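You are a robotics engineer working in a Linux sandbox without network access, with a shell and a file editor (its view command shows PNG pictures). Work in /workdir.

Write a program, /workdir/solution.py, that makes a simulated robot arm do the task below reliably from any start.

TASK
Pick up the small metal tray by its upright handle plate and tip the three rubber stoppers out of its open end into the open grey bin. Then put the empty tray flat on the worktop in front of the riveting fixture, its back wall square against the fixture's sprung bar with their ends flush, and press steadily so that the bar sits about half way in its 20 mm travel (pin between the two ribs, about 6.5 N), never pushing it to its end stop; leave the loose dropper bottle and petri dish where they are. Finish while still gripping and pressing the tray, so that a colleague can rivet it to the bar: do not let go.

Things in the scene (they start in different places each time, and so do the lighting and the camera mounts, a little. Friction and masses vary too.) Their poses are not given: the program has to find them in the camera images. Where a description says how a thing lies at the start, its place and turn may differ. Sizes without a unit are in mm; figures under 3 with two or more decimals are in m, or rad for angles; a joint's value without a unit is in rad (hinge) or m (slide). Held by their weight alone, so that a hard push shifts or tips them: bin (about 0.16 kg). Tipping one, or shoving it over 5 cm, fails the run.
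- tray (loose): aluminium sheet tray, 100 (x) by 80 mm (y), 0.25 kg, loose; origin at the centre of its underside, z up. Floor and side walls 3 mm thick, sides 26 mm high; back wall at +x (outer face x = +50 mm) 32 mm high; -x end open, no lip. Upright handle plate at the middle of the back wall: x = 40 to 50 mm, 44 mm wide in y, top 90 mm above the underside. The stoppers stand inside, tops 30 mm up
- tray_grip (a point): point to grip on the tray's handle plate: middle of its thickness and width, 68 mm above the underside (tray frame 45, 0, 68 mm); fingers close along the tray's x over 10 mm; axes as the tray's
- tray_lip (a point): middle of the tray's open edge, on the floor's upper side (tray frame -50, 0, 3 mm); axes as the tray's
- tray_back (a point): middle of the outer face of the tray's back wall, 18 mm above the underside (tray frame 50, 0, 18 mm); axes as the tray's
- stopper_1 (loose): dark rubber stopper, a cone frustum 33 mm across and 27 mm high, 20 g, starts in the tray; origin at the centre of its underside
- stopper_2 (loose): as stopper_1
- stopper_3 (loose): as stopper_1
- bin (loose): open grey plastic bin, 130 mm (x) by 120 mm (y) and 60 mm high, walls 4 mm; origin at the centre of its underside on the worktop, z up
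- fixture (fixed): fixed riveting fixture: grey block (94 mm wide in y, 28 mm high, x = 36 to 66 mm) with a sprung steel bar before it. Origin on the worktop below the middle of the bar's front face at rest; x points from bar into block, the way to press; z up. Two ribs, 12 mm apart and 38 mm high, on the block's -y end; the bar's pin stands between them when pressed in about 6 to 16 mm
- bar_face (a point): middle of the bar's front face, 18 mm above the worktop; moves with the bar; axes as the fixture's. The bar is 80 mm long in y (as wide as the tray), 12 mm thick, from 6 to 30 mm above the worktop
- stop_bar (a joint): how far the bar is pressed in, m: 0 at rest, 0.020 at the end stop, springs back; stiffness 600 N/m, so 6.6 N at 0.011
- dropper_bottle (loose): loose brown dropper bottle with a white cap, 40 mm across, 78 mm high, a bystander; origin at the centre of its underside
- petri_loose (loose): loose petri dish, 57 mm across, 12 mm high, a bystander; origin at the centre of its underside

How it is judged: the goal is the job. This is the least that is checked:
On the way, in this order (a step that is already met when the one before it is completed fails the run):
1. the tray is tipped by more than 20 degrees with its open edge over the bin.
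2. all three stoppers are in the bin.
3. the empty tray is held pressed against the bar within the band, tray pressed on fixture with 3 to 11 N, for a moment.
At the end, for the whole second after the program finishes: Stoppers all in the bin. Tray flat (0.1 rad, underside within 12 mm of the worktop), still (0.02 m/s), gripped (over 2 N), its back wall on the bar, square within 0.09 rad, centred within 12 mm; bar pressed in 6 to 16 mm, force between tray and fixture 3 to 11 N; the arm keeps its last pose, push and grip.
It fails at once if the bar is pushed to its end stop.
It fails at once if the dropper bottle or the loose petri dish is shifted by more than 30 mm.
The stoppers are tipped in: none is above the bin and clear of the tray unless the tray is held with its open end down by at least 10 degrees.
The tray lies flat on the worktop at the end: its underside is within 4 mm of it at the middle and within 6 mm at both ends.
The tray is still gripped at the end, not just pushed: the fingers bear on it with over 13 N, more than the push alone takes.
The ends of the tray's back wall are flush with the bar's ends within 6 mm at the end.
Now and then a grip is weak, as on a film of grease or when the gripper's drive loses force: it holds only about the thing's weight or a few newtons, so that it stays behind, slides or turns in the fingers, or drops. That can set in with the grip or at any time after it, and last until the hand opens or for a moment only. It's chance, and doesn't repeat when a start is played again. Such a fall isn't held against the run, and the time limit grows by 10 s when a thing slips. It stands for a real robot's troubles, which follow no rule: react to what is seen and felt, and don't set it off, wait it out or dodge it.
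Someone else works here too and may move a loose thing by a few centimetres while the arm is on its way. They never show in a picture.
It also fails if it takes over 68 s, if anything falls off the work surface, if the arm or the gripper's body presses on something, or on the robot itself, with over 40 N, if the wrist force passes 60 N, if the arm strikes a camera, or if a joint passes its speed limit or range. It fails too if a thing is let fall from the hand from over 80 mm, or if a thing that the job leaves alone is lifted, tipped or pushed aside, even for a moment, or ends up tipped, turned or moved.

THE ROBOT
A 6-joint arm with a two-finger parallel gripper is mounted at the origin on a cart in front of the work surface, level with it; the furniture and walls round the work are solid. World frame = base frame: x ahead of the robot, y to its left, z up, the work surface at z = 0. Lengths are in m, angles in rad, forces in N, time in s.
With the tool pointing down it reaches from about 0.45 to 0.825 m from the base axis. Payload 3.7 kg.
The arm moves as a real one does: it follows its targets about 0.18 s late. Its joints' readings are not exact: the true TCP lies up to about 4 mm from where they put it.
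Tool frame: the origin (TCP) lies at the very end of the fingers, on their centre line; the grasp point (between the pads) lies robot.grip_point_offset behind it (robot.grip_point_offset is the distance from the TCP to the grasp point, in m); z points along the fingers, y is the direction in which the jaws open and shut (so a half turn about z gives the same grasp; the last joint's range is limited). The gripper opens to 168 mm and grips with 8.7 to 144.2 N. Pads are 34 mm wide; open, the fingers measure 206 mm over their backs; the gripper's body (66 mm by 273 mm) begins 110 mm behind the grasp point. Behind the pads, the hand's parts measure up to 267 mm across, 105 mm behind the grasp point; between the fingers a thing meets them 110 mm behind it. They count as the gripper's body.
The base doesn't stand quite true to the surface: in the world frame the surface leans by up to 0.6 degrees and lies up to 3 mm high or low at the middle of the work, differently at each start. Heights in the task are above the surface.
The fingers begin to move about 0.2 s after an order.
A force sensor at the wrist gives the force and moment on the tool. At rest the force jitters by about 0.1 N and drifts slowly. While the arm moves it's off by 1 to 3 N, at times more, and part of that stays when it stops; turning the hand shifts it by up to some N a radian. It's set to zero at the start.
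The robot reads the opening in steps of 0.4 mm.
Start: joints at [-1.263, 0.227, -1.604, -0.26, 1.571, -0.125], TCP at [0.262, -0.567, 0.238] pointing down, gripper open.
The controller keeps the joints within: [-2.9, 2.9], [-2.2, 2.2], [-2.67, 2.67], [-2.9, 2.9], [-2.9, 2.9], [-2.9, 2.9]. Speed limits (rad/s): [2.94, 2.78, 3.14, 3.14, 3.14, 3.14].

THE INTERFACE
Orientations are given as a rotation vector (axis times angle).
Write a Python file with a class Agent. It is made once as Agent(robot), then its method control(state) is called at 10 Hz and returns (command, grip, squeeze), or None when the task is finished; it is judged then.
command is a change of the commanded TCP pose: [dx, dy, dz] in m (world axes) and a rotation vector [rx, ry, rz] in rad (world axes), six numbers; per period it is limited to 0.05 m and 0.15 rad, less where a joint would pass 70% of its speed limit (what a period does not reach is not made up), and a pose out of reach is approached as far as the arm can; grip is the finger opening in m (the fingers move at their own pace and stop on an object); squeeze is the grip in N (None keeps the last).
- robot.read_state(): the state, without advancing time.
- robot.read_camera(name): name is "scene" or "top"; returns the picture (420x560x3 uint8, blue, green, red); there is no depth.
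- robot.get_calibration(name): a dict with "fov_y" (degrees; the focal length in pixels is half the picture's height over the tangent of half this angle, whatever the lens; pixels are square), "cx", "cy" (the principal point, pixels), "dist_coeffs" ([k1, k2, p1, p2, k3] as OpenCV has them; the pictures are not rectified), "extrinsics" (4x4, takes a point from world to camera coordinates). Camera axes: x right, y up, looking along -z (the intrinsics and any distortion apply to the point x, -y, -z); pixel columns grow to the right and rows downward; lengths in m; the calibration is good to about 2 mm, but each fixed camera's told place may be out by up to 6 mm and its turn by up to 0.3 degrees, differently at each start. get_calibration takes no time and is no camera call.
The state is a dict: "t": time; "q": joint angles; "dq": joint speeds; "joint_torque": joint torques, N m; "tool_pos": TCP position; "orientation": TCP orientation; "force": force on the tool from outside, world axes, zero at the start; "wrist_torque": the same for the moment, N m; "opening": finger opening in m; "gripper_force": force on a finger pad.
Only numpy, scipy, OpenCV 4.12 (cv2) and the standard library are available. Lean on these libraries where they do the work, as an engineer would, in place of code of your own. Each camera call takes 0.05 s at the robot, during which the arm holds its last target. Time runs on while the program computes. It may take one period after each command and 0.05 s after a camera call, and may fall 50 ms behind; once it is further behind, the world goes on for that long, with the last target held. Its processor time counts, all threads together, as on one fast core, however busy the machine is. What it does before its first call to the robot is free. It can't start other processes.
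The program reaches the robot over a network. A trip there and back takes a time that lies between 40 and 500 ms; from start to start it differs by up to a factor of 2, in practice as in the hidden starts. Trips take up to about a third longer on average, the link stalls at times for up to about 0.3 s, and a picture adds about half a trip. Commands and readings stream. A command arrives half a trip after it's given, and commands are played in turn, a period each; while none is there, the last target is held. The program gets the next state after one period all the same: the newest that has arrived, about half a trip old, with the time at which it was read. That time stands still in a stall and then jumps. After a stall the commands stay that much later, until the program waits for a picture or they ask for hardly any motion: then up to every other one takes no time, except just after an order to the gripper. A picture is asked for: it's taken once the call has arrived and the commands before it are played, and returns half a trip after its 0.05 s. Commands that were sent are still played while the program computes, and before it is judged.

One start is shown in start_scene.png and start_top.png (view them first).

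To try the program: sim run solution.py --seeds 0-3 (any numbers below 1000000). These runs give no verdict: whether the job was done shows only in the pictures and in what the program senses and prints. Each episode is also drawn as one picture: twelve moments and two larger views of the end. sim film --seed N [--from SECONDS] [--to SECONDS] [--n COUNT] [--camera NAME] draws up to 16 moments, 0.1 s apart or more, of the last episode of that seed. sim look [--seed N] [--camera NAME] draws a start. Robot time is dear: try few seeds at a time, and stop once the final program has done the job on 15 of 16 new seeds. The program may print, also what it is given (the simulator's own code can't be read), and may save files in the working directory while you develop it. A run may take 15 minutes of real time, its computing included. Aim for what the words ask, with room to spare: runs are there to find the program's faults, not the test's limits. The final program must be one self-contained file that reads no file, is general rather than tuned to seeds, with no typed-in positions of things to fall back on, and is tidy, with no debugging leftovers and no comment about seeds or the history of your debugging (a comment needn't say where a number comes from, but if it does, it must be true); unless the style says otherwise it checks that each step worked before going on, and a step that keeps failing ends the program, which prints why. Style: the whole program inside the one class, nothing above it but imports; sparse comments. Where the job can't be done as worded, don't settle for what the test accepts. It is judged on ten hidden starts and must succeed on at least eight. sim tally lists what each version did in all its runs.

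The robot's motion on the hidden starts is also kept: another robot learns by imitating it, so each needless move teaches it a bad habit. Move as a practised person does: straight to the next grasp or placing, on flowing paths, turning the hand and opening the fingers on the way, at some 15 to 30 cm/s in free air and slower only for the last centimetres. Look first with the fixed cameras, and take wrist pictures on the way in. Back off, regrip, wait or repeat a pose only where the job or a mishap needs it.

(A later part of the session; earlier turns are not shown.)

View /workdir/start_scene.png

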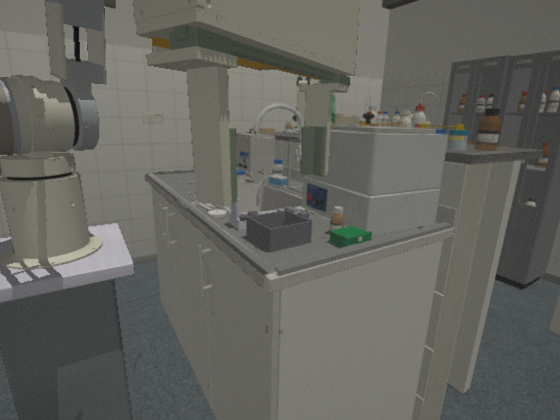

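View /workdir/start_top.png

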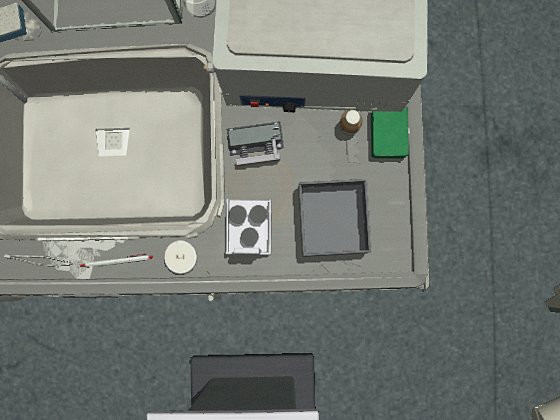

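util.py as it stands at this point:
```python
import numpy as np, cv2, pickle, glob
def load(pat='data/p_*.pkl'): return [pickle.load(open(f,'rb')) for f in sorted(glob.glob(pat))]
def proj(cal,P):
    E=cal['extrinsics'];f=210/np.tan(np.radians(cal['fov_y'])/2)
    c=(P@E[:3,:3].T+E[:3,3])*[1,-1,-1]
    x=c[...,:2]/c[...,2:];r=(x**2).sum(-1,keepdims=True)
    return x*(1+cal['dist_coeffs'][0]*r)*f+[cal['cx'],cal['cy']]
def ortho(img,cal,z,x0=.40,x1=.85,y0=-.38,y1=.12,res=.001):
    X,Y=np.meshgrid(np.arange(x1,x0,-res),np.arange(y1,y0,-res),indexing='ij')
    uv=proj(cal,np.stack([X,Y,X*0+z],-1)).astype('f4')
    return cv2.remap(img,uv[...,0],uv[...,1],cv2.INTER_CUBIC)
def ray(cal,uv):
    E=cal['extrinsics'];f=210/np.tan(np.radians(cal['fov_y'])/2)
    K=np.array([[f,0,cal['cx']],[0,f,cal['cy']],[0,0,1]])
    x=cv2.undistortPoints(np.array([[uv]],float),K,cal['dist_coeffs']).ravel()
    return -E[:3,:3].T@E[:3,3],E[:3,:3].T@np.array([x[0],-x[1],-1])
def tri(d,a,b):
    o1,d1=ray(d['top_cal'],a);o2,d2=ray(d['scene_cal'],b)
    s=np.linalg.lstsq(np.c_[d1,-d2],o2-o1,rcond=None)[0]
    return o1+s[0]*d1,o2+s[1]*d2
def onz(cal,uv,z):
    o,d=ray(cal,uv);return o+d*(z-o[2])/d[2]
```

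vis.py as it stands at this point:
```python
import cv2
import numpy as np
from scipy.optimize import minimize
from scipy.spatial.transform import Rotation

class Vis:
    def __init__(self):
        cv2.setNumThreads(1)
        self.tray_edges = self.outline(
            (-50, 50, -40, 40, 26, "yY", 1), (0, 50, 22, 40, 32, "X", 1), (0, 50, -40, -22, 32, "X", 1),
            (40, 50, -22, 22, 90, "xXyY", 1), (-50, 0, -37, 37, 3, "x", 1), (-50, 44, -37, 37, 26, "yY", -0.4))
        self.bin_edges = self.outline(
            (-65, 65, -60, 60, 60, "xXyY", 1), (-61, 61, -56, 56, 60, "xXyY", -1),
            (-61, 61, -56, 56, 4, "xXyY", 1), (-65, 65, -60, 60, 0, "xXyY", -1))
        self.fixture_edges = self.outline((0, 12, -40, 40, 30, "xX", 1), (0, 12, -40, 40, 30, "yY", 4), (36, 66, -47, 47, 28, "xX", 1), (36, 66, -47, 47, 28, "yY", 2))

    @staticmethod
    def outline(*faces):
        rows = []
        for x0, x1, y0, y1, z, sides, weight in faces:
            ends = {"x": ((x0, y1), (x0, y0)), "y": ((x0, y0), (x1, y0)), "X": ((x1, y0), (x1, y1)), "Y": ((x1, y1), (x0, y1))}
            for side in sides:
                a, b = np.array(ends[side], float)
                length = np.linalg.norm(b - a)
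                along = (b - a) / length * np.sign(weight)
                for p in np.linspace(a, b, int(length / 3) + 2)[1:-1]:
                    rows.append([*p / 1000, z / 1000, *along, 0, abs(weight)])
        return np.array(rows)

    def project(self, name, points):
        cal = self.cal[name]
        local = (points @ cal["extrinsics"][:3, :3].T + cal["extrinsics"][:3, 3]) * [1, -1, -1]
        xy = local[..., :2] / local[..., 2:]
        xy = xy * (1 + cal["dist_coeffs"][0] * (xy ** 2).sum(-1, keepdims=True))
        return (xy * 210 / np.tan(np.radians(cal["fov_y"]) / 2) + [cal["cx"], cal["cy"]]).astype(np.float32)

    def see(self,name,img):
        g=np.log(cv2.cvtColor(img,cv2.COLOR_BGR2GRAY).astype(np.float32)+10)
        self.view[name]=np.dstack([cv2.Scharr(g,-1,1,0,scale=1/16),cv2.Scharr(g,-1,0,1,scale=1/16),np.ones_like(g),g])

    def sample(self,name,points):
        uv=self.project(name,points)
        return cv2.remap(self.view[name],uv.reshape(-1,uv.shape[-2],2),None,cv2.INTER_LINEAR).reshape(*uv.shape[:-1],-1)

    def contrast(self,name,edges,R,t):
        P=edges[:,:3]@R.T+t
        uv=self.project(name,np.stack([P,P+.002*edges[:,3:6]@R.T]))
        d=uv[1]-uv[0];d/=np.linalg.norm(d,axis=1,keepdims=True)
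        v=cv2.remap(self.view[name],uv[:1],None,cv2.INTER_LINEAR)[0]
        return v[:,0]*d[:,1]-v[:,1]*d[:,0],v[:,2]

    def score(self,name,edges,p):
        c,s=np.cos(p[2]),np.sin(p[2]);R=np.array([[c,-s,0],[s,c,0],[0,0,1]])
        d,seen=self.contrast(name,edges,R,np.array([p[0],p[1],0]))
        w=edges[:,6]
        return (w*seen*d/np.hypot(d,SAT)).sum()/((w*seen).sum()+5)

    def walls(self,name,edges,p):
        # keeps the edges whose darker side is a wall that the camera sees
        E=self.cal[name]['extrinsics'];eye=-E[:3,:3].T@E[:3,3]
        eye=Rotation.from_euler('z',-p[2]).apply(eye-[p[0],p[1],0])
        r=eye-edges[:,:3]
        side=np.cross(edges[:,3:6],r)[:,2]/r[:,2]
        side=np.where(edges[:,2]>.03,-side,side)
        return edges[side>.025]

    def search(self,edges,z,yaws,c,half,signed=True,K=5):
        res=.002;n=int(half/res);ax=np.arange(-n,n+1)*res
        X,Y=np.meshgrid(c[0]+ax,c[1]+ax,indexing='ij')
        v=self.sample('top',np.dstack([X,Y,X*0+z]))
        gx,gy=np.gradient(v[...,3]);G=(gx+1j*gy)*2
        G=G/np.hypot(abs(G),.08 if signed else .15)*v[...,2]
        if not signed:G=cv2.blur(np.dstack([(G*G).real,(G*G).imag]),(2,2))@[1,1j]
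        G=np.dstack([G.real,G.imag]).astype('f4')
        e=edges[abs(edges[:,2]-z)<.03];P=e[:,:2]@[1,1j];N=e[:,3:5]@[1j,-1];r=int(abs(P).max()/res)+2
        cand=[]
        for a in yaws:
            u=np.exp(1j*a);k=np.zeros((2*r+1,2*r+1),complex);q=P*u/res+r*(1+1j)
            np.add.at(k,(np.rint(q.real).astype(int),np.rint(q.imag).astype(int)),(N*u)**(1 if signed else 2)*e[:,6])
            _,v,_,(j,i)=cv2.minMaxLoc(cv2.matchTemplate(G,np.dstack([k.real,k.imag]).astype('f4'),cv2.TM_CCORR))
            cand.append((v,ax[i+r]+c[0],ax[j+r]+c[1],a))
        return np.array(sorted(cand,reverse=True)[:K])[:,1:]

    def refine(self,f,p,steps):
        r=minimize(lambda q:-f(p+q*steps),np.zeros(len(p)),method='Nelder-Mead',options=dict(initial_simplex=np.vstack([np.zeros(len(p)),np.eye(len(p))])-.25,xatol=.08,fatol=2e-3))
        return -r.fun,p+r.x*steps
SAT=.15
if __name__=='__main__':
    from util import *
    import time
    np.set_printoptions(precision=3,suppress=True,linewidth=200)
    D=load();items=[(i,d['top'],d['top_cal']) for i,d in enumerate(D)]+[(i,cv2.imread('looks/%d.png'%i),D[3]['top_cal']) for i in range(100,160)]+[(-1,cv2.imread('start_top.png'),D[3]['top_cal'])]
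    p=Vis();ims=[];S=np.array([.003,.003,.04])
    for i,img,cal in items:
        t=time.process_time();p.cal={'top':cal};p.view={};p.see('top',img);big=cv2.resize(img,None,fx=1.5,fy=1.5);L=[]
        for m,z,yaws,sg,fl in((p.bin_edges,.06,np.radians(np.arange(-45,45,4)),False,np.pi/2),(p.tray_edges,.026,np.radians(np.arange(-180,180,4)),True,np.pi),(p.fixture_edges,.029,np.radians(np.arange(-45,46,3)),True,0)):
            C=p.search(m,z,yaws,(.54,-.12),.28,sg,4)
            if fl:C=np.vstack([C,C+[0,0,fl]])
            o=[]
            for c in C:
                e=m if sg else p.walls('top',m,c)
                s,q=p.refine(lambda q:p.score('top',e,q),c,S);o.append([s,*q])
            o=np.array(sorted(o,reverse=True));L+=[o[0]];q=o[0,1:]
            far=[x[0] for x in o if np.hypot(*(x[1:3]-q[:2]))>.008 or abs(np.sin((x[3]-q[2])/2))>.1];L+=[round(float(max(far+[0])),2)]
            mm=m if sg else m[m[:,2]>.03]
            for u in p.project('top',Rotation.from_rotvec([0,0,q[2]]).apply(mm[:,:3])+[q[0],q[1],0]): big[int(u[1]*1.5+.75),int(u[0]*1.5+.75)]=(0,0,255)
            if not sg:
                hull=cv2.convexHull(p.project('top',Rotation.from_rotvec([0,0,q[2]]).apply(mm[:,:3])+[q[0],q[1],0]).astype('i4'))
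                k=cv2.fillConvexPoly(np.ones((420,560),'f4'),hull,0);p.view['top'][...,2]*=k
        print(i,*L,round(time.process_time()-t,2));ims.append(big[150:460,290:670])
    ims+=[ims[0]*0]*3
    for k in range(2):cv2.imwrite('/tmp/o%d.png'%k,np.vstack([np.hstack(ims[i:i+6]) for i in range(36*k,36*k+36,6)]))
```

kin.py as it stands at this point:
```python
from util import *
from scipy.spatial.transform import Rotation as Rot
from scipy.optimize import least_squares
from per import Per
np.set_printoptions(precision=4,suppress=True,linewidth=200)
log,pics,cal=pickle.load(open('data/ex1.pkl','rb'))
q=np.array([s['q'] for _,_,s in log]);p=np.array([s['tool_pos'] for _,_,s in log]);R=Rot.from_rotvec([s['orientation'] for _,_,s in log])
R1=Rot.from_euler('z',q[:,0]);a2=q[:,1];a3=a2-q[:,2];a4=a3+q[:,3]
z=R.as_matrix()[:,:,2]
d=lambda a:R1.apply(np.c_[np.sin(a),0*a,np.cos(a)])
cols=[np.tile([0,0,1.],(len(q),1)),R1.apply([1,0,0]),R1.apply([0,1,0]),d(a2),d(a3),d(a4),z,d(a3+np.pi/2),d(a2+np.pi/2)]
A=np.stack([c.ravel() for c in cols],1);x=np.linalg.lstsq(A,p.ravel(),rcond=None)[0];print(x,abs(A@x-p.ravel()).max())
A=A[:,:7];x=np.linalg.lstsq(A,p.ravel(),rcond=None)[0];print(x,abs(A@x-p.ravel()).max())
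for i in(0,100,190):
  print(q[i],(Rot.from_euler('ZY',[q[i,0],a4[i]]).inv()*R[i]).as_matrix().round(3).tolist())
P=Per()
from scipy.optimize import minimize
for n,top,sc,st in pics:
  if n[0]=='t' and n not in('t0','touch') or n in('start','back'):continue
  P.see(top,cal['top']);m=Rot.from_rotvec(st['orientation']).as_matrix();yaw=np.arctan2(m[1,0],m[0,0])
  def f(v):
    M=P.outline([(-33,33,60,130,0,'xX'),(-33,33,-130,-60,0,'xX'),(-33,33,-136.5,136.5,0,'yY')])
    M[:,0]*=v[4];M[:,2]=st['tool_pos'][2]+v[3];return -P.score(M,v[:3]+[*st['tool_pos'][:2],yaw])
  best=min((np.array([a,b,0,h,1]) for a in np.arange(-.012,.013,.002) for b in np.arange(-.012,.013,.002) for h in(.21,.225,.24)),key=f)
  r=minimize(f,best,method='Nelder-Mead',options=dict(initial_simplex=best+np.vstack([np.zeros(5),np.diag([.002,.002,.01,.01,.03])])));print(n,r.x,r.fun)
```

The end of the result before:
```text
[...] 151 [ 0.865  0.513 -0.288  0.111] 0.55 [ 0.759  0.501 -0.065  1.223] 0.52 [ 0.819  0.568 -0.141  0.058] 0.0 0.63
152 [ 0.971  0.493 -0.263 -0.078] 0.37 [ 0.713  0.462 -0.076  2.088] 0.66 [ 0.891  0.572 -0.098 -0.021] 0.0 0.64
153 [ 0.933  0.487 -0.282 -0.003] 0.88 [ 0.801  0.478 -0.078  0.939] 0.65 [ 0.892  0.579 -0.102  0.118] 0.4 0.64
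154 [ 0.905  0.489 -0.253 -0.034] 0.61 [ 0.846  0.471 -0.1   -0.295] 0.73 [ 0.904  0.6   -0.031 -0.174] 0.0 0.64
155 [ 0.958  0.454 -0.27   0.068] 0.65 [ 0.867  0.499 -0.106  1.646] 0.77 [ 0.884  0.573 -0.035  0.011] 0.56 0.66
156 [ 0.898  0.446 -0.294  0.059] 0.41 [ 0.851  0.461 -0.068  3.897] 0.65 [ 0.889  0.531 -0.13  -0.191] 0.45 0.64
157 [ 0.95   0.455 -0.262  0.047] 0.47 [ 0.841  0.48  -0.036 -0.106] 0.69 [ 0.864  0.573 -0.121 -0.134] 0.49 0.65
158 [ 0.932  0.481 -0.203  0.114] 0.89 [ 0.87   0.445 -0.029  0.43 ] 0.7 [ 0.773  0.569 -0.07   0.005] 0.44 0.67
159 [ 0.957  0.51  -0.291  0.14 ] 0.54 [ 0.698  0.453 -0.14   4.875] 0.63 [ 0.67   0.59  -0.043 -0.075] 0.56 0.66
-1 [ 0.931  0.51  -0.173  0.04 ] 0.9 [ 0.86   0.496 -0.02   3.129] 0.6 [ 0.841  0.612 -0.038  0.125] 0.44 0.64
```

```bash
cd /workdir; python -c "
from util import *
D=load();c=D[3]['top_cal']
L=[(113,.475,-.077),(120,.465,-.07),(126,.475,-.012),(159,.453,-.14),(113,.635,-.06),(136,.615,-.047),(159,.62,-.043),(148,.635,-.128)]
im=[ortho(cv2.imread('looks/%d.png'%s),c,.028,x-.075,x+.075,y-.075,y+.075,.0003)[:500,:500] for s,x,y in L]
cv2.imwrite('/tmp/a.png',np.vstack([np.hstack(im[:4]),np.hstack(im[4:])]))"
```

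View /tmp/a.png

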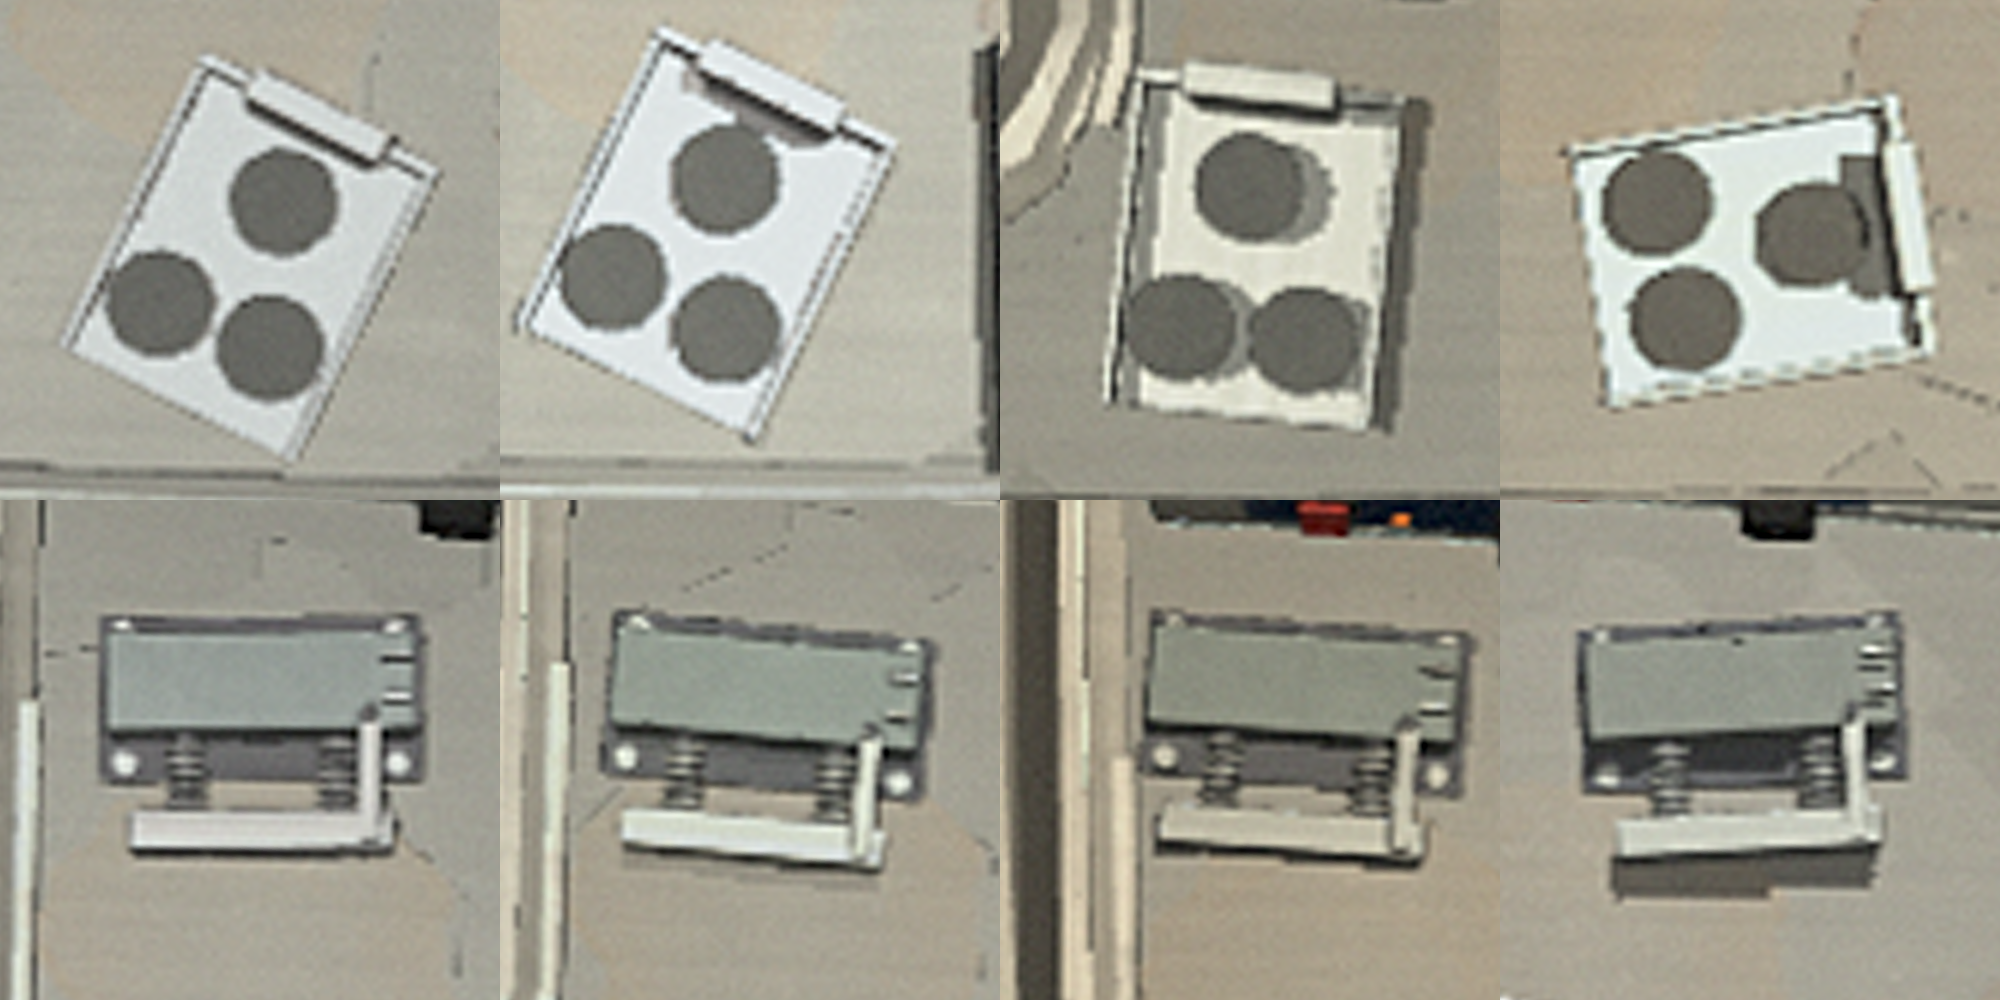

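```bash
cd /workdir; python - <<'E'
s=open('vis.py').read()
s=s.replace("cv2.cvtColor(img,cv2.COLOR_BGR2GRAY).astype(np.float32)","(img@np.float32([.8,.2,0]))")
s=s.replace('(36, 66, -47, 47, 28, "yY", 2))','(36, 66, -47, 47, 28, "yY", 1), (23, 74, -49, 49, 4, "XyY", -1))')
s=s.replace("gx,gy=np.gradient(v[...,3])","gx,gy=np.gradient(cv2.morphologyEx(v[...,3].copy(),cv2.MORPH_CLOSE,np.ones((3,3))) if edges is self.tray_edges else v[...,3])")
s=s.replace("print(i,*L,round(time.process_time()-t,2))","print(i,*L,round(time.process_time()-t,2),'<<<' if L[0][0]<.8 or L[2][0]<.7 or L[4][0]<.75 or L[2][0]-L[3]<.08 else '')")
open('vis.py','w').write(s)
E
python vis.py > /tmp/v.txt; grep '<<<' /tmp/v.txt; grep -E '^(3|113|120|126|136) ' /tmp/v.txt
```

```text
3 [ 0.969  0.5   -0.283 -0.068] 0.38 [ 0.586  0.472 -0.128 -0.082] 0.51 [ 0.78   0.56  -0.055  0.068] 0.56 0.61 <<<
6 [ 0.959  0.531 -0.27  -0.051] 0.6 [ 0.691  0.474 -0.069 -1.666] 0.56 [ 0.792  0.562 -0.08  -0.038] 0.0 0.64 <<<
104 [ 0.803  0.506 -0.3   -0.071] 0.68 [ 0.799  0.447 -0.134  5.   ] 0.64 [ 0.731  0.545 -0.136  0.141] 0.34 0.63 <<<
108 [ 0.958  0.499 -0.253  0.081] 0.37 [ 0.78   0.504 -0.067 -1.94 ] 0.57 [ 0.746  0.602 -0.13  -0.118] 0.0 0.62 <<<
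109 [ 0.966  0.453 -0.291 -0.15 ] 0.78 [ 0.655  0.437 -0.094  1.349] 0.58 [ 0.765  0.558 -0.098 -0.04 ] 0.0 0.64 <<<
111 [ 0.872  0.465 -0.265 -0.107] 0.57 [ 0.803  0.441 -0.065 -1.293] 0.69 [ 0.711  0.538 -0.094  0.097] 0.0 0.64 <<<
113 [ 0.954  0.497 -0.24  -0.139] 0.61 [ 0.639  0.475 -0.077  2.68 ] 0.63 [ 0.768  0.605 -0.064  0.016] 0.0 0.63 <<<
116 [ 0.908  0.483 -0.246 -0.018] 0.77 [ 0.777  0.456 -0.066  6.049] 0.62 [ 0.739  0.554 -0.099  0.148] 0.41 0.62 <<<
122 [ 0.952  0.506 -0.258 -0.121] 0.47 [ 0.844  0.474 -0.103  0.279] 0.66 [ 0.744  0.561 -0.056 -0.113] 0.41 0.63 <<<
126 [ 0.96   0.455 -0.26   0.137] 0.54 [ 0.756  0.476 -0.012 -0.117] 0.65 [ 0.719  0.561 -0.092  0.21 ] 0.0 0.62 <<<
127 [ 0.96   0.492 -0.253  0.044] 0.65 [ 0.796  0.476 -0.068  5.81 ] 0.7 [ 0.744  0.597 -0.106  0.018] 0.38 0.63 <<<
129 [ 0.938  0.474 -0.227 -0.08 ] 0.75 [ 0.842  0.456 -0.043  0.385] 0.58 [ 0.749  0.579 -0.068  0.099] 0.0 0.64 <<<
130 [ 0.964  0.527 -0.248  0.012] 0.44 [ 0.854  0.498 -0.052  1.819] 0.8 [ 0.788  0.612 -0.102 -0.014] 0.0 0.63 <<<
131 [ 0.963  0.48  -0.257 -0.017] 0.64 [ 0.75   0.523 -0.1    4.757] 0.68 [ 0.811  0.598 -0.076 -0.174] 0.39 0.63 <<<
138 [ 0.926  0.492 -0.199 -0.114] 0.89 [ 0.73   0.457 -0.017 -1.106] 0.67 [ 0.81   0.55  -0.079  0.159] 0.38 0.63 <<<
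141 [ 0.896  0.476 -0.193 -0.079] 0.87 [ 0.914  0.486 -0.036  2.145] 0.85 [ 0.818  0.582 -0.061 -0.153] 0.0 0.61 <<<
144 [ 0.946  0.48  -0.267  0.1  ] 0.35 [ 0.88   0.502 -0.109  0.111] 0.59 [ 0.738  0.597 -0.034 -0.168] 0.39 0.63 <<<
146 [ 0.865  0.498 -0.28   0.08 ] 0.56 [ 0.806  0.435 -0.083  4.143] 0.75 [ 0.763  0.577 -0.037 -0.042] 0.0 0.62 <<<
151 [ 0.865  0.513 -0.288  0.109] 0.55 [ 0.766  0.502 -0.065  1.221] 0.53 [ 0.734  0.569 -0.141  0.056] 0.0 0.63 <<<
152 [ 0.971  0.493 -0.263 -0.078] 0.6 [ 0.751  0.461 -0.076  2.087] 0.7 [ 0.766  0.573 -0.097 -0.045] 0.0 0.63 <<<
155 [ 0.958  0.454 -0.27   0.065] 0.49 [ 0.895  0.499 -0.106  1.645] 0.81 [ 0.729  0.573 -0.035  0.012] 0.58 0.64 <<<
3 [ 0.969  0.5   -0.283 -0.068] 0.38 [ 0.586  0.472 -0.128 -0.082] 0.51 [ 0.78   0.56  -0.055  0.068] 0.56 0.61 <<<
113 [ 0.954  0.497 -0.24  -0.139] 0.61 [ 0.639  0.475 -0.077  2.68 ] 0.63 [ 0.768  0.605 -0.064  0.016] 0.0 0.63 <<<
120 [ 0.959  0.464 -0.204  0.026] 0.95 [ 0.762  0.471 -0.057  5.834] 0.67 [ 0.782  0.566 -0.062  0.084] 0.0 0.66 
126 [ 0.96   0.455 -0.26   0.137] 0.54 [ 0.756  0.476 -0.012 -0.117] 0.65 [ 0.719  0.561 -0.092  0.21 ] 0.0 0.62 <<<
136 [ 0.965  0.509 -0.256 -0.125] 0.79 [ 0.745  0.466 -0.115  0.237] 0.64 [ 0.759  0.583 -0.047 -0.085] 0.59 0.63
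```

```bash
cd /workdir; python - <<'E'
s=open('vis.py').read()
s=s.replace('''    def walls(''','''    def scan(self,name,edges,p,reach):
        R=Rotation.from_euler('z',p[2]).as_matrix()
        ax=np.arange(-reach,reach+1e-6,.0015);T=np.array([(a,b,0) for a in ax for b in ax])@R.T+[p[0],p[1],0]
        P=edges[:,:3]@R.T
        uv=self.project(name,np.stack([P,P+.002*edges[:,3:6]@R.T])+[p[0],p[1],0])
        d=uv[1]-uv[0];d/=np.linalg.norm(d,axis=1,keepdims=True)
        v=self.sample(name,P+T[:,None]);c=v[...,0]*d[:,1]-v[...,1]*d[:,0];w=edges[:,6]*v[...,2]
        sc=(w*c/np.hypot(c,SAT)).sum(1)/(w.sum(1)+5)
        return np.r_[T[sc.argmax(),:2],p[2]]

    def walls(''')
s=s.replace("s,q=p.refine(lambda q:p.score('top',e,q),c,S)","s,q=p.refine(lambda q:p.score('top',e,q),p.scan('top',e,c,.0135),S)")
s=s.replace('(40, 50, -22, 22, 90, "xXyY", 1)','(40, 50, -22, 22, 90, "xXyY", 1.5)').replace("S=np.array([.003,.003,.04])","S=np.array([.0015,.0015,.03])")
s=s.replace("        print(i,*L","""        rr=[]
        for sd in 'xXyY':
            sh=np.arange(-5,5.1,.5);rr.append(sh[np.argmax([p.score('top',p.outline((23+k,74+k,-49+k,49+k,4,sd,-1)),q) for k in sh])])
        for f in((0,12,-40,40,30),(36,66,-47,47,28)):
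          for sd in 'xXyY':
            rr.append(sh[np.argmax([p.score('top',p.outline((*(np.array(f[:4])+k),f[4],sd,1)),q) for k in sh])])
        RR.append(rr)
        print(i,*L""").replace("p=Vis();","RR=[];p=Vis();")+"    print(np.median(RR,0),np.std(RR,0))\n"
open('vis.py','w').write(s)
E
python vis.py > /tmp/v.txt; grep '<<<' /tmp/v.txt; grep -E '^(3|113|120|126|136|159) ' /tmp/v.txt; tail -1 /tmp/v.txt
```

```text
3 [ 0.969  0.5   -0.283 -0.067] 0.67 [ 0.608  0.472 -0.128  6.2  ] 0.52 [ 0.779  0.56  -0.055  0.069] 0.44 0.79 <<<
6 [ 0.959  0.531 -0.27  -0.054] 0.66 [ 0.67   0.474 -0.07  -1.667] 0.52 [ 0.792  0.562 -0.08  -0.038] 0.0 0.81 <<<
104 [ 0.803  0.506 -0.3   -0.069] 0.68 [ 0.812  0.447 -0.134 -1.284] 0.62 [ 0.732  0.545 -0.135  0.134] 0.36 0.78 <<<
108 [ 0.958  0.499 -0.253  0.08 ] 0.64 [ 0.781  0.505 -0.067 -1.942] 0.51 [ 0.749  0.602 -0.131 -0.111] 0.0 0.84 <<<
109 [ 0.966  0.453 -0.291 -0.151] 0.78 [ 0.678  0.437 -0.094  1.348] 0.58 [ 0.765  0.558 -0.098 -0.041] 0.0 0.8 <<<
111 [ 0.872  0.465 -0.265 -0.108] 0.57 [ 0.805  0.441 -0.065  4.991] 0.66 [ 0.711  0.539 -0.094  0.1  ] 0.0 0.8 <<<
113 [ 0.954  0.497 -0.24  -0.139] 0.62 [ 0.639  0.473 -0.076  5.818] 0.64 [ 0.767  0.605 -0.064  0.016] 0.56 0.8 <<<
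116 [ 0.908  0.483 -0.246 -0.017] 0.77 [ 0.79   0.456 -0.066  6.047] 0.62 [ 0.74   0.554 -0.099  0.147] 0.4 0.78 <<<
122 [ 0.952  0.507 -0.258 -0.119] 0.46 [ 0.85   0.474 -0.103  0.278] 0.65 [ 0.744  0.561 -0.055 -0.117] 0.42 0.81 <<<
126 [ 0.961  0.455 -0.26   0.136] 0.54 [ 0.765  0.476 -0.012  6.167] 0.67 [ 0.719  0.561 -0.092  0.211] 0.0 0.81 <<<
127 [ 0.96   0.492 -0.253  0.044] 0.65 [ 0.81   0.476 -0.068  5.808] 0.7 [ 0.745  0.597 -0.106  0.015] 0.38 0.8 <<<
129 [ 0.938  0.474 -0.227 -0.082] 0.76 [ 0.848  0.456 -0.043  0.383] 0.56 [ 0.749  0.579 -0.067  0.099] 0.59 0.79 <<<
130 [ 0.964  0.527 -0.248  0.011] 0.64 [ 0.86   0.498 -0.052  1.82 ] 0.79 [ 0.789  0.612 -0.102 -0.015] 0.0 0.81 <<<
131 [ 0.963  0.48  -0.258 -0.016] 0.65 [ 0.763  0.523 -0.1    4.756] 0.69 [ 0.811  0.598 -0.076 -0.173] 0.41 0.81 <<<
141 [ 0.896  0.476 -0.193 -0.076] 0.87 [ 0.916  0.486 -0.036  2.147] 0.84 [ 0.817  0.582 -0.061 -0.154] 0.0 0.79 <<<
144 [ 0.946  0.48  -0.267  0.099] 0.68 [ 0.883  0.502 -0.109  0.109] 0.59 [ 0.739  0.597 -0.034 -0.169] 0.4 0.82 <<<
146 [ 0.865  0.498 -0.28   0.079] 0.56 [ 0.818  0.435 -0.083  4.144] 0.75 [ 0.764  0.577 -0.037 -0.039] 0.55 0.81 <<<
151 [ 0.865  0.512 -0.288  0.11 ] 0.62 [ 0.777  0.502 -0.065  1.224] 0.52 [ 0.734  0.569 -0.141  0.055] 0.0 0.81 <<<
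152 [ 0.971  0.493 -0.263 -0.077] 0.66 [ 0.763  0.462 -0.076  2.085] 0.69 [ 0.766  0.573 -0.097 -0.043] 0.0 0.81 <<<
155 [ 0.962  0.455 -0.27   0.072] 0.84 [ 0.899  0.499 -0.106  1.646] 0.78 [ 0.728  0.573 -0.035  0.013] 0.48 0.81 <<<
3 [ 0.969  0.5   -0.283 -0.067] 0.67 [ 0.608  0.472 -0.128  6.2  ] 0.52 [ 0.779  0.56  -0.055  0.069] 0.44 0.79 <<<
113 [ 0.954  0.497 -0.24  -0.139] 0.62 [ 0.639  0.473 -0.076  5.818] 0.64 [ 0.767  0.605 -0.064  0.016] 0.56 0.8 <<<
120 [ 0.959  0.464 -0.204  0.025] 0.95 [ 0.771  0.471 -0.057  5.831] 0.67 [ 0.783  0.566 -0.062  0.085] 0.6 0.77 
126 [ 0.961  0.455 -0.26   0.136] 0.54 [ 0.765  0.476 -0.012  6.167] 0.67 [ 0.719  0.561 -0.092  0.211] 0.0 0.81 <<<
136 [ 0.965  0.51  -0.256 -0.129] 0.64 [ 0.757  0.466 -0.115  0.236] 0.63 [ 0.76   0.583 -0.047 -0.085] 0.0 0.88 
159 [ 0.956  0.51  -0.291  0.142] 0.82 [ 0.744  0.453 -0.14   4.876] 0.63 [ 0.765  0.59  -0.055 -0.066] 0.47 0.83 
[-0.5  0.5 -1.5  1.5  0.5 -1.   0.  -0.5  0.  -0.5  1.  -1. ] [0.404 0.575 0.67  0.735 0.433 0.361 1.508 0.461 0.446 1.044 0.752 0.698]
```

```bash
cd /workdir; python -c "
from util import *
for d in load():
  c=d['top_cal'];o=ortho(d['top'],c,.279,.64,.76,-.34,.0).astype(float).mean(2);r=[]
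  for j in(40,170,300):
    g=-np.diff(o[:,j-8:j+8].mean(1));g[:30]=0;r.append(round(.76-.001*(g.argmax()+.5),3))
  print(r)
"
cat > solution.py <<'E'
import itertools

import cv2
import numpy as np
from scipy.interpolate import BSpline
from scipy.optimize import minimize
from scipy.spatial.transform import Rotation


class Agent:
    GRIP = np.array([0.045, 0.0, 0.0565])
    LIP = np.array([-0.05, 0.0, 0.003])
    OPEN, WIDTH, SQUEEZE = 0.08, 0.044, 100.0
    CARRY = 0.09
    FORWARD_LIMIT = 0.675
    WRIST_LIMIT = 2.86
    SPRING, DEPTH, LEVER, STIFFNESS = 600.0, 0.011, 0.30, 12000.0

    class Slip(Exception):
        pass

    class Failure(Exception):
        pass

    def __init__(self, robot):
        cv2.setNumThreads(1)
        self.tray_edges = self.outline(
            (-50, 50, -40, 40, 26, "yY", 1), (-50, 44, -37, 37, 26, "yY", -0.4), (-50, 0, -37, 37, 3, "x", 1),
            (47, 50, 22, 40, 32, "xX", 1), (47, 50, -40, -22, 32, "xX", 1), (40, 50, -22, 22, 90, "xXyY", 1.5))
        self.bin_edges = self.outline(
            (-65, 65, -60, 60, 60, "xXyY", 1), (-61, 61, -56, 56, 60, "xXyY", -1),
            (-61, 61, -56, 56, 4, "xXyY", 1), (-65, 65, -60, 60, 0, "xXyY", -1))
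        self.fixture_edges = self.outline(
            (0, 12, -40, 40, 30, "xX", 1), (0, 12, -40, 40, 30, "yY", 3), (36, 66, -46, 46, 28, "xXyY", 1),
            (23, 74, -50, 50, 4, "XyY", -1))
        self.hand_edges = self.outline(
            (-34, 34, 60, 136, 232, "xX", 1), (-34, 34, -136, -60, 232, "xX", 1), (-34, 34, -136.5, 136.5, 232, "yY", 2))
        self.robot = robot
        self.cal = {name: robot.get_calibration(name) for name in ("top", "scene")}
        self.view, self.picture = {}, {}
        self.state = robot.read_state()
        self.tool = Rotation.from_rotvec(self.state["orientation"])
        heading = self.tool.apply([1, 0, 0])
        self.pose = np.r_[self.state["tool_pos"], np.arctan2(heading[1], heading[0]), 0.0]
        self.twist = 0.0
        self.bias = np.zeros(3)
        self.opening, self.squeeze = self.state["opening"], self.SQUEEZE
        self.holding = False
        self.task = self.run()

    def control(self, state):
        self.state = state
        try:
            return next(self.task, None)
        except self.Failure as reason:
            print("Stopped:", reason)
            return None

    def run(self):
        self.survey()
        try:
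            yield from self.pick()
            yield from self.tip()
            yield from self.place()
            yield from self.press()
        except self.Slip as e:
            print('slip', e, self.state['t'])
            self.holding = False
            yield from self.hold(5)
            self.look('top'); self.look('scene')

    def survey(self):
        self.look("top")
        self.look("scene")
        centre, half = (0.54, -0.12), 0.28
        self.bin = self.find_bin(centre, half)
        self.hide("top", self.box(self.frame(self.bin), [*self.bin[:2], 0], (-0.065, 0.065), (-0.06, 0.06), (0.055, 0.06)))
        score, self.fixture = self.find(self.fixture_edges, 0.029, np.radians(np.arange(-45, 46, 5)), centre, half)
        s2, self.tray = self.find(self.tray_edges, 0.026, np.radians(np.arange(-90, 90, 4)), centre, half, twin=np.pi)
        print('survey', self.bin, score, self.fixture, s2, self.tray)

    def find_bin(self, centre, half):
        s, p = self.find(self.bin_edges, 0.06, np.radians(np.arange(-45, 45, 5)), centre, half, twin=np.pi / 2)
        print('bin', s)
        return p

    def grasp_pose(self):
        point = self.frame(self.tray).apply(self.GRIP) + [*self.tray[:2], 0] - self.bias
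        base = self.base_angle(point)
        yaw = base + self.wrap(self.tray[2] - base)
        return np.r_[point, yaw, 0.0]

    def pick(self):
        self.opening = self.OPEN
        goal = self.grasp_pose()
        way = self.pose[:2] - goal[:2]
        way /= np.linalg.norm(way)
        for back in np.arange(0, 0.13, 0.02):
            hover = goal + [*way * back, 0.065 + 0.25 * back, 0, 0]
            if self.share_in_view(hover) > 0.25:
                break
        yield from self.glide(hover)
        yield from self.hold(2)
        self.look("top")
        self.sight_hand()
        s0 = self.score('top', self.tray_edges, self.tray)
        s, p = self.find(self.tray_edges, 0.026, self.tray[2] + np.radians(np.arange(-24, 25, 4)), self.tray[:2], 0.125)
        print('hover', back, s0, s, p - self.tray, 'bin', self.score('top', self.walls(self.bin_edges, self.bin), self.bin))
        if s > s0 + 0.2:
            self.tray = p
        self.look('scene')
        goal = self.grasp_pose()
        yield from self.glide(goal + [0, 0, 0.065, 0, 0], goal + [0, 0, 0.035, 0, 0], goal, speed=0.15, brake=0.9)
        yield from self.hold(1)
        self.opening = 0.0
        for _ in range(20):
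            yield self.step(self.pose)
            if self.state["gripper_force"] > 0.5 * self.squeeze:
                break
        print('grip', self.state['opening'], self.state['gripper_force'])
        self.holding = True

    def holding_pose(self, point, where, yaw, tilt):
        pose = np.array([0, 0, 0, yaw, tilt])
        pose[:3] = where - self.bias + self.hand(pose).apply(self.GRIP - point)
        return pose

    def tip(self):
        yaw = np.arctan2(self.bin[1], self.bin[0]) + 1.27
        spot = self.bin[:2] + 0.015 * np.array([np.cos(yaw), np.sin(yaw)])
        pour = lambda z, deg: self.holding_pose(self.LIP, np.r_[spot, z], yaw, np.radians(deg))
        up = np.array([0, 0, 1, 0, 0])
        ready = self.keep_clear(pour(self.CARRY, 10))
        yield from self.glide(self.pose + 0.055 * up, self.pose + 0.105 * up, ready, speed=0.22)
        self.look('scene')
        self.look('top')
        yield from self.glide(pour(0.075, 22), pour(0.072, 38), pour(0.072, 52), turn=0.7)
        yield from self.hold(4)
        self.look('scene')

    def bar_pose(self, gap, lift=0.0):
        where = self.frame(self.fixture).apply([-gap, 0, lift]) + [*self.fixture[:2], 0]
        return self.holding_pose(np.array([0.05, 0, 0]), where, self.fixture[2], 0.0)

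    def place(self):
        over = self.keep_clear(self.bar_pose(0.025, self.CARRY - 0.01) + [0, -0.02, 0, 0.4, 0])
        yield from self.glide((self.pose + over) / 2 + [0, 0, 0.03, 0, 0], over, speed=0.22)
        yield from self.hold(2)
        self.look('top')
        self.sight_hand()
        self.look('scene')
        yield from self.glide(self.bar_pose(0.02, 0.078), self.bar_pose(0.014, 0.055), self.bar_pose(0.012, 0.004), speed=0.15, brake=0.9)
        yield from self.hold(2)
        self.look('top')
        self.sight_hand()
        self.free = self.state['force'].copy()
        yield from self.touch_down(0.012)

    def touch_down(self, reach):
        for _ in range(int(reach / 0.0004)):
            load = self.state['force'][2] - self.free[2]
            if load > 2:
                self.ground = self.state['tool_pos'][2] + load / self.STIFFNESS
                print('ground', self.ground, load, self.pose[2])
                return
            yield self.step(self.pose - [0, 0, 0.0004, 0, 0])
        raise self.Slip('no worktop')

    def press(self):
        ahead = self.frame(self.fixture).apply([1, 0, 0])
        pose = self.pose.copy()
        pose[2] = self.ground + 0.0005
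        yield self.step(pose)
        yield from self.hold(4)
        across = np.cross([0, 0, 1], ahead)
        zero = self.state['wrist_torque'] @ across
        line = self.bar_pose(0.0)
        line[2] = pose[2]
        calm = 0
        for _ in range(60):
            push = (self.state['wrist_torque'] @ across - zero) / self.LEVER
            here = (self.state['tool_pos'] - line[:3]) @ ahead
            touch = here - max(push, 0) / self.SPRING
            goal = line + np.r_[ahead * (touch + self.DEPTH), 0, 0]
            move = goal - self.pose
            size = np.linalg.norm(move[:3])
            calm = calm + 1 if size < 0.001 and abs(push - self.SPRING * self.DEPTH) < 0.8 else 0
            if calm > 2:
                break
            yield self.step(self.pose + move * min(0.6, 0.002 / (size + 1e-9)))
        print('press', touch, push, self.state['force'] - self.free)
        yield from self.hold(5)
        self.look('top')
        self.sight_hand()
        self.look('scene')

    # Motion

    @staticmethod
    def wrap(angle):
        return (angle + np.pi) % (2 * np.pi) - np.pi

    @staticmethod
    def frame(place):
        return Rotation.from_euler("z", place[2])

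    @staticmethod
    def hand(pose):
        return Rotation.from_euler("ZY", pose[..., 3:] * [1, -1])

    @staticmethod
    def base_angle(wrist):
        return np.arctan2(wrist[1], wrist[0]) - np.arcsin(0.078 / np.hypot(wrist[0], wrist[1]))

    def forward_reach(self, pose):
        row = self.hand(pose).as_matrix()[..., 0, :]
        return pose[..., 0] + np.abs(row) @ [0.034, 0.137, 0.057] + 0.177 * row[..., 2]

    def keep_clear(self, pose, limit=FORWARD_LIMIT):
        pose = pose.copy()
        pose[..., 0] -= np.maximum(0, self.forward_reach(pose) - limit)
        return pose

    def step(self, pose):
        if self.holding:
            if self.state['opening'] < self.WIDTH - 0.006:
                raise self.Slip('dropped')
        tool = self.hand(pose) * Rotation.from_euler("ZX", [self.twist, np.pi])
        command = np.r_[pose[:3] - self.pose[:3], (tool * self.tool.inv()).as_rotvec()]
        self.pose, self.tool = pose.copy(), tool
        return command, self.opening, self.squeeze

    def hold(self, periods):
        for _ in range(periods):
            yield self.step(self.pose)

    def glide(self, *poses, speed=0.28, turn=1.2, brake=0.5):
        poses = np.array([self.pose, *poses])
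        degree = min(2, len(poses) - 1)
        knots = np.r_[[0] * degree, np.linspace(0, 1, len(poses) - degree + 1), [1] * degree]
        path = BSpline(knots, poses, degree)(np.linspace(0, 1, 300))
        path = self.keep_clear(path, max(self.FORWARD_LIMIT, *self.forward_reach(poses[[0, -1]])))
        cost = np.linalg.norm(np.diff(path, axis=0) / [speed, speed, speed, turn, turn], axis=1) + 1e-9
        done = np.cumsum(cost) - cost / 2
        pace = np.sqrt(np.minimum(1, 2 * np.minimum(done / 0.5, (cost.sum() - done) / brake)))
        times = np.r_[0, np.cumsum(cost / pace)]
        for t in np.linspace(0, times[-1], int(times[-1] * 10) + 2)[1:]:
            yield self.step(np.array([np.interp(t, times, column) for column in path.T]))

    # Vision

    @staticmethod
    def outline(*faces):
        rows = []
        for x0, x1, y0, y1, z, sides, weight in faces:
            ends = {"x": ((x0, y1), (x0, y0)), "y": ((x0, y0), (x1, y0)),
                    "X": ((x1, y0), (x1, y1)), "Y": ((x1, y1), (x0, y1))}
            for side in sides:
                a, b = np.array(ends[side], float)
                length = np.linalg.norm(b - a)
                along = (b - a) / length * np.sign(weight)
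                for point in np.linspace(a, b, int(length / 3) + 2)[1:-1]:
                    rows.append([*point / 1000, z / 1000, *along, 0, abs(weight)])
        return np.array(rows)

    @staticmethod
    def box(rotation, origin, *spans):
        return rotation.apply(list(itertools.product(*spans))) + origin

    def project(self, name, points):
        cal = self.cal[name]
        local = (points @ cal["extrinsics"][:3, :3].T + cal["extrinsics"][:3, 3]) * [1, -1, -1]
        xy = local[..., :2] / local[..., 2:]
        xy = xy * (1 + cal["dist_coeffs"][0] * np.minimum((xy ** 2).sum(-1, keepdims=True), 1))
        return (xy * 210 / np.tan(np.radians(cal["fov_y"]) / 2) + [cal["cx"], cal["cy"]]).astype(np.float32)

    def look(self, name):
        self.picture[name] = self.robot.read_camera(name)
        self.state = self.robot.read_state()
        grey = np.log(self.picture[name] @ np.float32([0.8, 0.2, 0]) + 10)
        self.view[name] = np.dstack([cv2.Scharr(grey, -1, 1, 0, scale=1 / 16), cv2.Scharr(grey, -1, 0, 1, scale=1 / 16),
                                     np.ones_like(grey), grey])

    def cover(self, name, *solids):
        mask = np.ones((420, 560), np.float32)
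        for corners in solids:
            cv2.fillConvexPoly(mask, cv2.convexHull(np.rint(self.project(name, corners)).astype(np.int32)), 0)
        return mask

    def hide(self, name, *solids):
        self.view[name][..., 2] *= self.cover(name, *solids)

    def arm_solids(self, pose):
        hand, origin = self.hand(pose), pose[:3] + self.bias
        up = hand.apply([0, 0, 1])
        wrist = origin + 0.3134 * up
        base = self.base_angle(wrist)
        link = np.cross([-np.sin(base), np.cos(base), 0], up)
        link = Rotation.from_matrix(np.c_[link, np.cross(up, link), up])
        return [self.box(hand, origin, (-0.038, 0.038), (-0.141, 0.141), (0.115, 0.236)),
                self.box(link, wrist, (-0.23, 0.03), (-0.041, 0.041), (-0.03, 0.03)),
                self.box(link, wrist, (-0.45, -0.17), (-0.16, 0.05), (-0.04, 0.08))]

    def share_in_view(self, pose):
        points = self.frame(self.tray).apply(self.tray_edges[:, :3]) + [*self.tray[:2], 0]
        mask = self.cover("top", *self.arm_solids(pose))
        return cv2.remap(mask, self.project("top", points[None]), None, cv2.INTER_NEAREST).mean()

    def sight_hand(self):
        pose = np.r_[self.state["tool_pos"], self.pose[3:]]
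        edges = self.hand_edges + [0, 0, pose[2], 0, 0, 0, 0]
        self.hide("top", *self.arm_solids(pose)[1:])
        score, seen = self.fit("top", edges, pose[[0, 1, 3]], 0.018)
        self.bias = np.r_[seen[:2] - pose[:2], 0]
        print('hand', round(self.state['t'], 1), score, seen - pose[[0, 1, 3]])
        self.hide("top", *self.arm_solids(pose))

    def sample(self, name, points):
        return cv2.remap(self.view[name], self.project(name, points), None, cv2.INTER_LINEAR)

    def agreement(self, name, edges, rotation, origins):
        points = edges[:, :3] @ rotation.T
        tail, head = self.project(name, np.stack([points, points + 0.002 * edges[:, 3:6] @ rotation.T]) + origins[0])
        along = (head - tail) / np.linalg.norm(head - tail, axis=1, keepdims=True)
        pixels = self.sample(name, points + origins[:, None])
        contrast = pixels[..., 0] * along[:, 1] - pixels[..., 1] * along[:, 0]
        weight = edges[:, 6] * pixels[..., 2]
        return (weight * contrast / np.hypot(contrast, 0.15)).sum(1) / (weight.sum(1) + 5)

    def score(self, name, edges, place):
        return self.agreement(name, edges, self.frame(place).as_matrix(), np.array([[*place[:2], 0]]))[0]

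    @staticmethod
    def climb(function, start, steps):
        simplex = np.vstack([np.zeros(len(start)), np.eye(len(start))]) - 0.25
        best = minimize(lambda x: -function(start + x * steps), simplex[0], method="Nelder-Mead",
                        options={"initial_simplex": simplex, "xatol": 0.1, "fatol": 0.003})
        return -best.fun, start + best.x * steps

    def fit(self, name, edges, place, reach):
        shifts = np.arange(-reach, reach + 1e-6, 0.0015)
        origins = self.box(self.frame(place), [*place[:2], 0], shifts, shifts, [0])
        best = origins[self.agreement(name, edges, self.frame(place).as_matrix(), origins).argmax()]
        return self.climb(lambda p: self.score(name, edges, p), np.r_[best[:2], place[2]], [0.0015, 0.0015, 0.03])

    def walls(self, edges, place):
        eye = np.linalg.inv(self.cal["top"]["extrinsics"])[:3, 3]
        sight = self.frame(place).inv().apply(eye - [*place[:2], 0]) - edges[:, :3]
        side = np.cross(edges[:, 3:6], sight)[:, 2] / sight[:, 2]
        return edges[np.where(edges[:, 2] > 0.03, -side, side) > 0.025]

    def find(self, edges, height, yaws, centre, half, twin=None):
        cell, is_bin = 0.002, edges is self.bin_edges
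        axis = np.arange(-half, half, cell)
        x, y = np.meshgrid(centre[0] + axis, centre[1] + axis, indexing="ij")
        plan = self.sample("top", np.dstack([x, y, np.full_like(x, height)]))
        grey = plan[..., 3].copy()
        if edges is self.tray_edges:
            grey = cv2.morphologyEx(grey, cv2.MORPH_CLOSE, np.ones((3, 3)))
        slope = np.dstack(np.gradient(grey)) @ [2, 2j]
        power = 2 if is_bin else 1
        slope = (slope / np.hypot(abs(slope), 0.08 * power)) ** power * plan[..., 2]
        field = cv2.blur(np.float32(np.dstack([slope.real, slope.imag])), (power, power))
        level = edges[abs(edges[:, 2] - height) < 0.03]
        points, normals = level[:, :2] @ [1, 1j] / cell, level[:, 3:5] @ [1j, -1]
        radius = int(abs(points).max()) + 2
        peaks = []
        for yaw in yaws:
            turn = np.exp(1j * yaw)
            cells = np.rint(points * turn + radius * (1 + 1j))
            kernel = np.zeros((2 * radius + 1,) * 2, complex)
            np.add.at(kernel, (cells.real.astype(int), cells.imag.astype(int)), (normals * turn) ** power * level[:, 6])
            match = cv2.matchTemplate(field, np.float32(np.dstack([kernel.real, kernel.imag])), cv2.TM_CCORR)
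            _, value, _, (j, i) = cv2.minMaxLoc(match)
            peaks.append((value, x[i + radius, 0], y[0, j + radius], yaw))
        places = [np.array(peak[1:]) for peak in sorted(peaks, reverse=True)[:3]]
        if twin:
            places += [place + [0, 0, twin] for place in places]
        fits = [self.fit("top", self.walls(edges, place) if is_bin else edges, place, 0.012) for place in places]
        return max(fits, key=lambda fit: fit[0])
E
cat > wrap.txt <<'E'


import pickle, time as _t
np.set_printoptions(precision=4, suppress=True, linewidth=200)
_A = Agent
class Agent(_A):
    def __init__(s, robot):
        s.L = []; s.P = []
        super().__init__(robot)
    def look(s, name):
        super().look(name)
        s.P.append(dict(name=name, img=s.picture[name], state=s.state, pose=s.pose.copy(), bias=s.bias.copy(), where=s.where()))
    def where(s):
        import sys
        f = sys._getframe(); n = []
        while f: n.append(f.f_code.co_name); f = f.f_back
        return '/'.join(reversed([k for k in n if k not in('where','look','control','run') ][:1]))
    def control(s, st):
        r = super().control(st)
        s.L.append((s.pose.copy(), st, s.opening, s.squeeze))
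        if r is None:
            k = 'data/r_%d.pkl' % (_t.time_ns() % 10**12); print('LOG', k)
            pickle.dump(dict(L=s.L, P=s.P, cal=s.cal, **{a: getattr(s, a, None) for a in ('tray', 'bin', 'fixture')}), open(k, 'wb'))
        return r
E
cat > dev.sh <<'E'
cat solution.py wrap.txt > dev.py; sim run dev.py --seeds $1 | tee /tmp/last.txt
python - <<'F'
import re,os
seed=None
for l in open('/tmp/last.txt'):
    m=re.match(r'seed (\d+):',l)
    if m:seed=m[1]
    m=re.search(r'LOG (\S+)',l)
    if m:os.rename(m[1],'data/s%s.pkl'%seed)
F
E
bash dev.sh 0-3
```

```text
[np.float64(0.71), np.float64(0.7), np.float64(0.692)]
[np.float64(0.718), np.float64(0.708), np.float64(0.698)]
[np.float64(0.718), np.float64(0.708), np.float64(0.698)]
[np.float64(0.71), np.float64(0.702), np.float64(0.692)]
[np.float64(0.712), np.float64(0.702), np.float64(0.692)]
[np.float64(0.708), np.float64(0.726), np.float64(0.69)]
[np.float64(0.716), np.float64(0.706), np.float64(0.698)]
[np.float64(0.712), np.float64(0.704), np.float64(0.694)]
seed 0: ran (20.61 s, 0.59 s of it while the program computed)
  peaks (forces smoothed over 0.04 s; joint_speed as a share of its limit): {'wrist_N': 6.3, 'joint_speed': 0.4}
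  printed:
    bin 0.9521109223238371
    survey [ 0.5233 -0.2788  0.0636] 0.8813651597836287 [ 0.6045 -0.113  -0.1982] 0.7878006578255922 [ 0.4878 -0.0389 -1.0747]
    hand 3.6 0.7425430943002592 [ 0.004  -0.0001 -0.0073]
    hover 0.02 0.8500875731442199 0.8557968676396516 [-0.      0.0008  0.0043] bin 0.9268073280768321
    grip 0.04301 100.00105619430542
    hand 12.8 0.7845765748746075 [ 0.0084 -0.0031 -0.0025]
    hand 14.8 0.8225817482525998 [ 0.0085 -0.0017 -0.0075]
    ground 0.05762980976615545 3.4688548941029236 0.05570000000000003
    press 0.0037060503452334952 6.356171053169941 [-5.7775  1.7049  3.5041]
    hand 19.1 0.7327995615028753 [ 0.0101 -0.002  -0.0064]
    LOG data/r_866816472803.pkl
seed 1: ran (20.67 s, 0.62 s of it while the program computed)
  peaks (forces smoothed over 0.04 s; joint_speed as a share of its limit): {'wrist_N': 6.24, 'joint_speed': 0.39}
  printed:
    bin 0.9420786670607283
    survey [ 0.5061 -0.2645 -0.1418] 0.8447793428526452 [ 0.5937 -0.0652  0.0587] 0.8295702571823662 [ 0.4736 -0.043  -0.8437]
    hand 3.6 0.7327180734901436 [-0.0048  0.0041 -0.0043]
    hover 0.04 0.7935466212630118 0.7982440829212133 [-0.     -0.0002  0.004 ] bin 0.9410705361881025
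    grip 0.04301 100.0028908252716
    hand 12.9 0.6959047084925187 [0.0012 0.0029 0.0012]
    hand 14.9 0.6750277588968358 [ 0.0006  0.004  -0.0079]
    ground 0.05746372945944982 2.509208438429406 0.05530000000000003
    press 0.0022605609978915437 6.2720904777578985 [-6.407  -0.5033  3.7712]
    hand 19.2 0.6960669216033546 [ 0.0018  0.0039 -0.0069]
    LOG data/r_861617534414.pkl
seed 2: ran (20.6 s, 0.6 s of it while the program computed)
  peaks (forces smoothed over 0.04 s; joint_speed as a share of its limit): {'wrist_N': 7.42, 'joint_speed': 0.44}; upsets: ['bin was moved 19 mm at 2.6 s']
  printed:
    bin 0.9472866955341259
    survey [ 0.5151 -0.2127 -0.133 ] 0.8436518451211227 [ 0.6064 -0.0518 -0.1537] 0.8854742257766279 [ 0.494  -0.0533 -0.5934]
    hand 3.6 0.7290545545627283 [ 0.0054 -0.0019 -0.0062]
    hover 0.06 0.8622046175304114 0.8637984209230403 [-0.      0.0001  0.0079] bin -0.2230680461919245
    grip 0.04301 100.01196328550577
    hand 12.7 0.6302458610113546 [ 0.0089 -0.0005  0.0083]
    hand 14.8 0.5657997939094395 [ 0.0107  0.0011 -0.0054]
    ground 0.05813667303261463 4.107831947314965 0.056100000000000025
    press 0.001311170376834779 6.294625341411047 [-5.8242  3.4095  1.8366]
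    hand 19.0 0.6089910590033599 [ 0.0118  0.0005 -0.0075]
    LOG data/r_863508140787.pkl
seed 3: ran (19.78 s, 0.58 s of it while the program computed)
  peaks (forces smoothed over 0.04 s; joint_speed as a share of its limit): {'wrist_N': 9.61, 'joint_speed': 0.38}; upsets: ['bin was moved 25 mm at 2.0 s']
  printed:
    bin 0.9689029901584388
    survey [ 0.4997 -0.2834 -0.0658] 0.8478883317956275 [ 0.5606 -0.055   0.0627] 0.6295783089311677 [ 0.4719 -0.1276 -0.0844]
    hand 3.3 0.7612270354670007 [ 0.0022 -0.0104 -0.0093]
    hover 0.12 0.5394140034937828 0.5639765040840872 [0.0007 0.0006 0.0059] bin 0.09880673096360734
    grip 0.04301 99.99864935874939
    hand 12.4 0.7139400753618048 [ 0.0041 -0.0052  0.0059]
    hand 14.4 0.762844170225107 [ 0.004  -0.0042  0.0028]
    ground 0.05864945212457772 5.401003301638465 0.056100000000000025
    press 0.0003089607425516526 6.294010934065809 [-6.1204  0.1219  3.0273]
    hand 18.3 0.7512180357020881 [ 0.0054 -0.0042  0.004 ]
    LOG data/r_862019618762.pkl
seed 0 drawn, picture: /workdir/pics/film_13_0.png
seed 1 drawn, picture: /workdir/pics/film_13_1.png
seed 2 drawn, picture: /workdir/pics/film_13_2.png
seed 3 drawn, picture: /workdir/pics/film_13_3.png
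4 run
```

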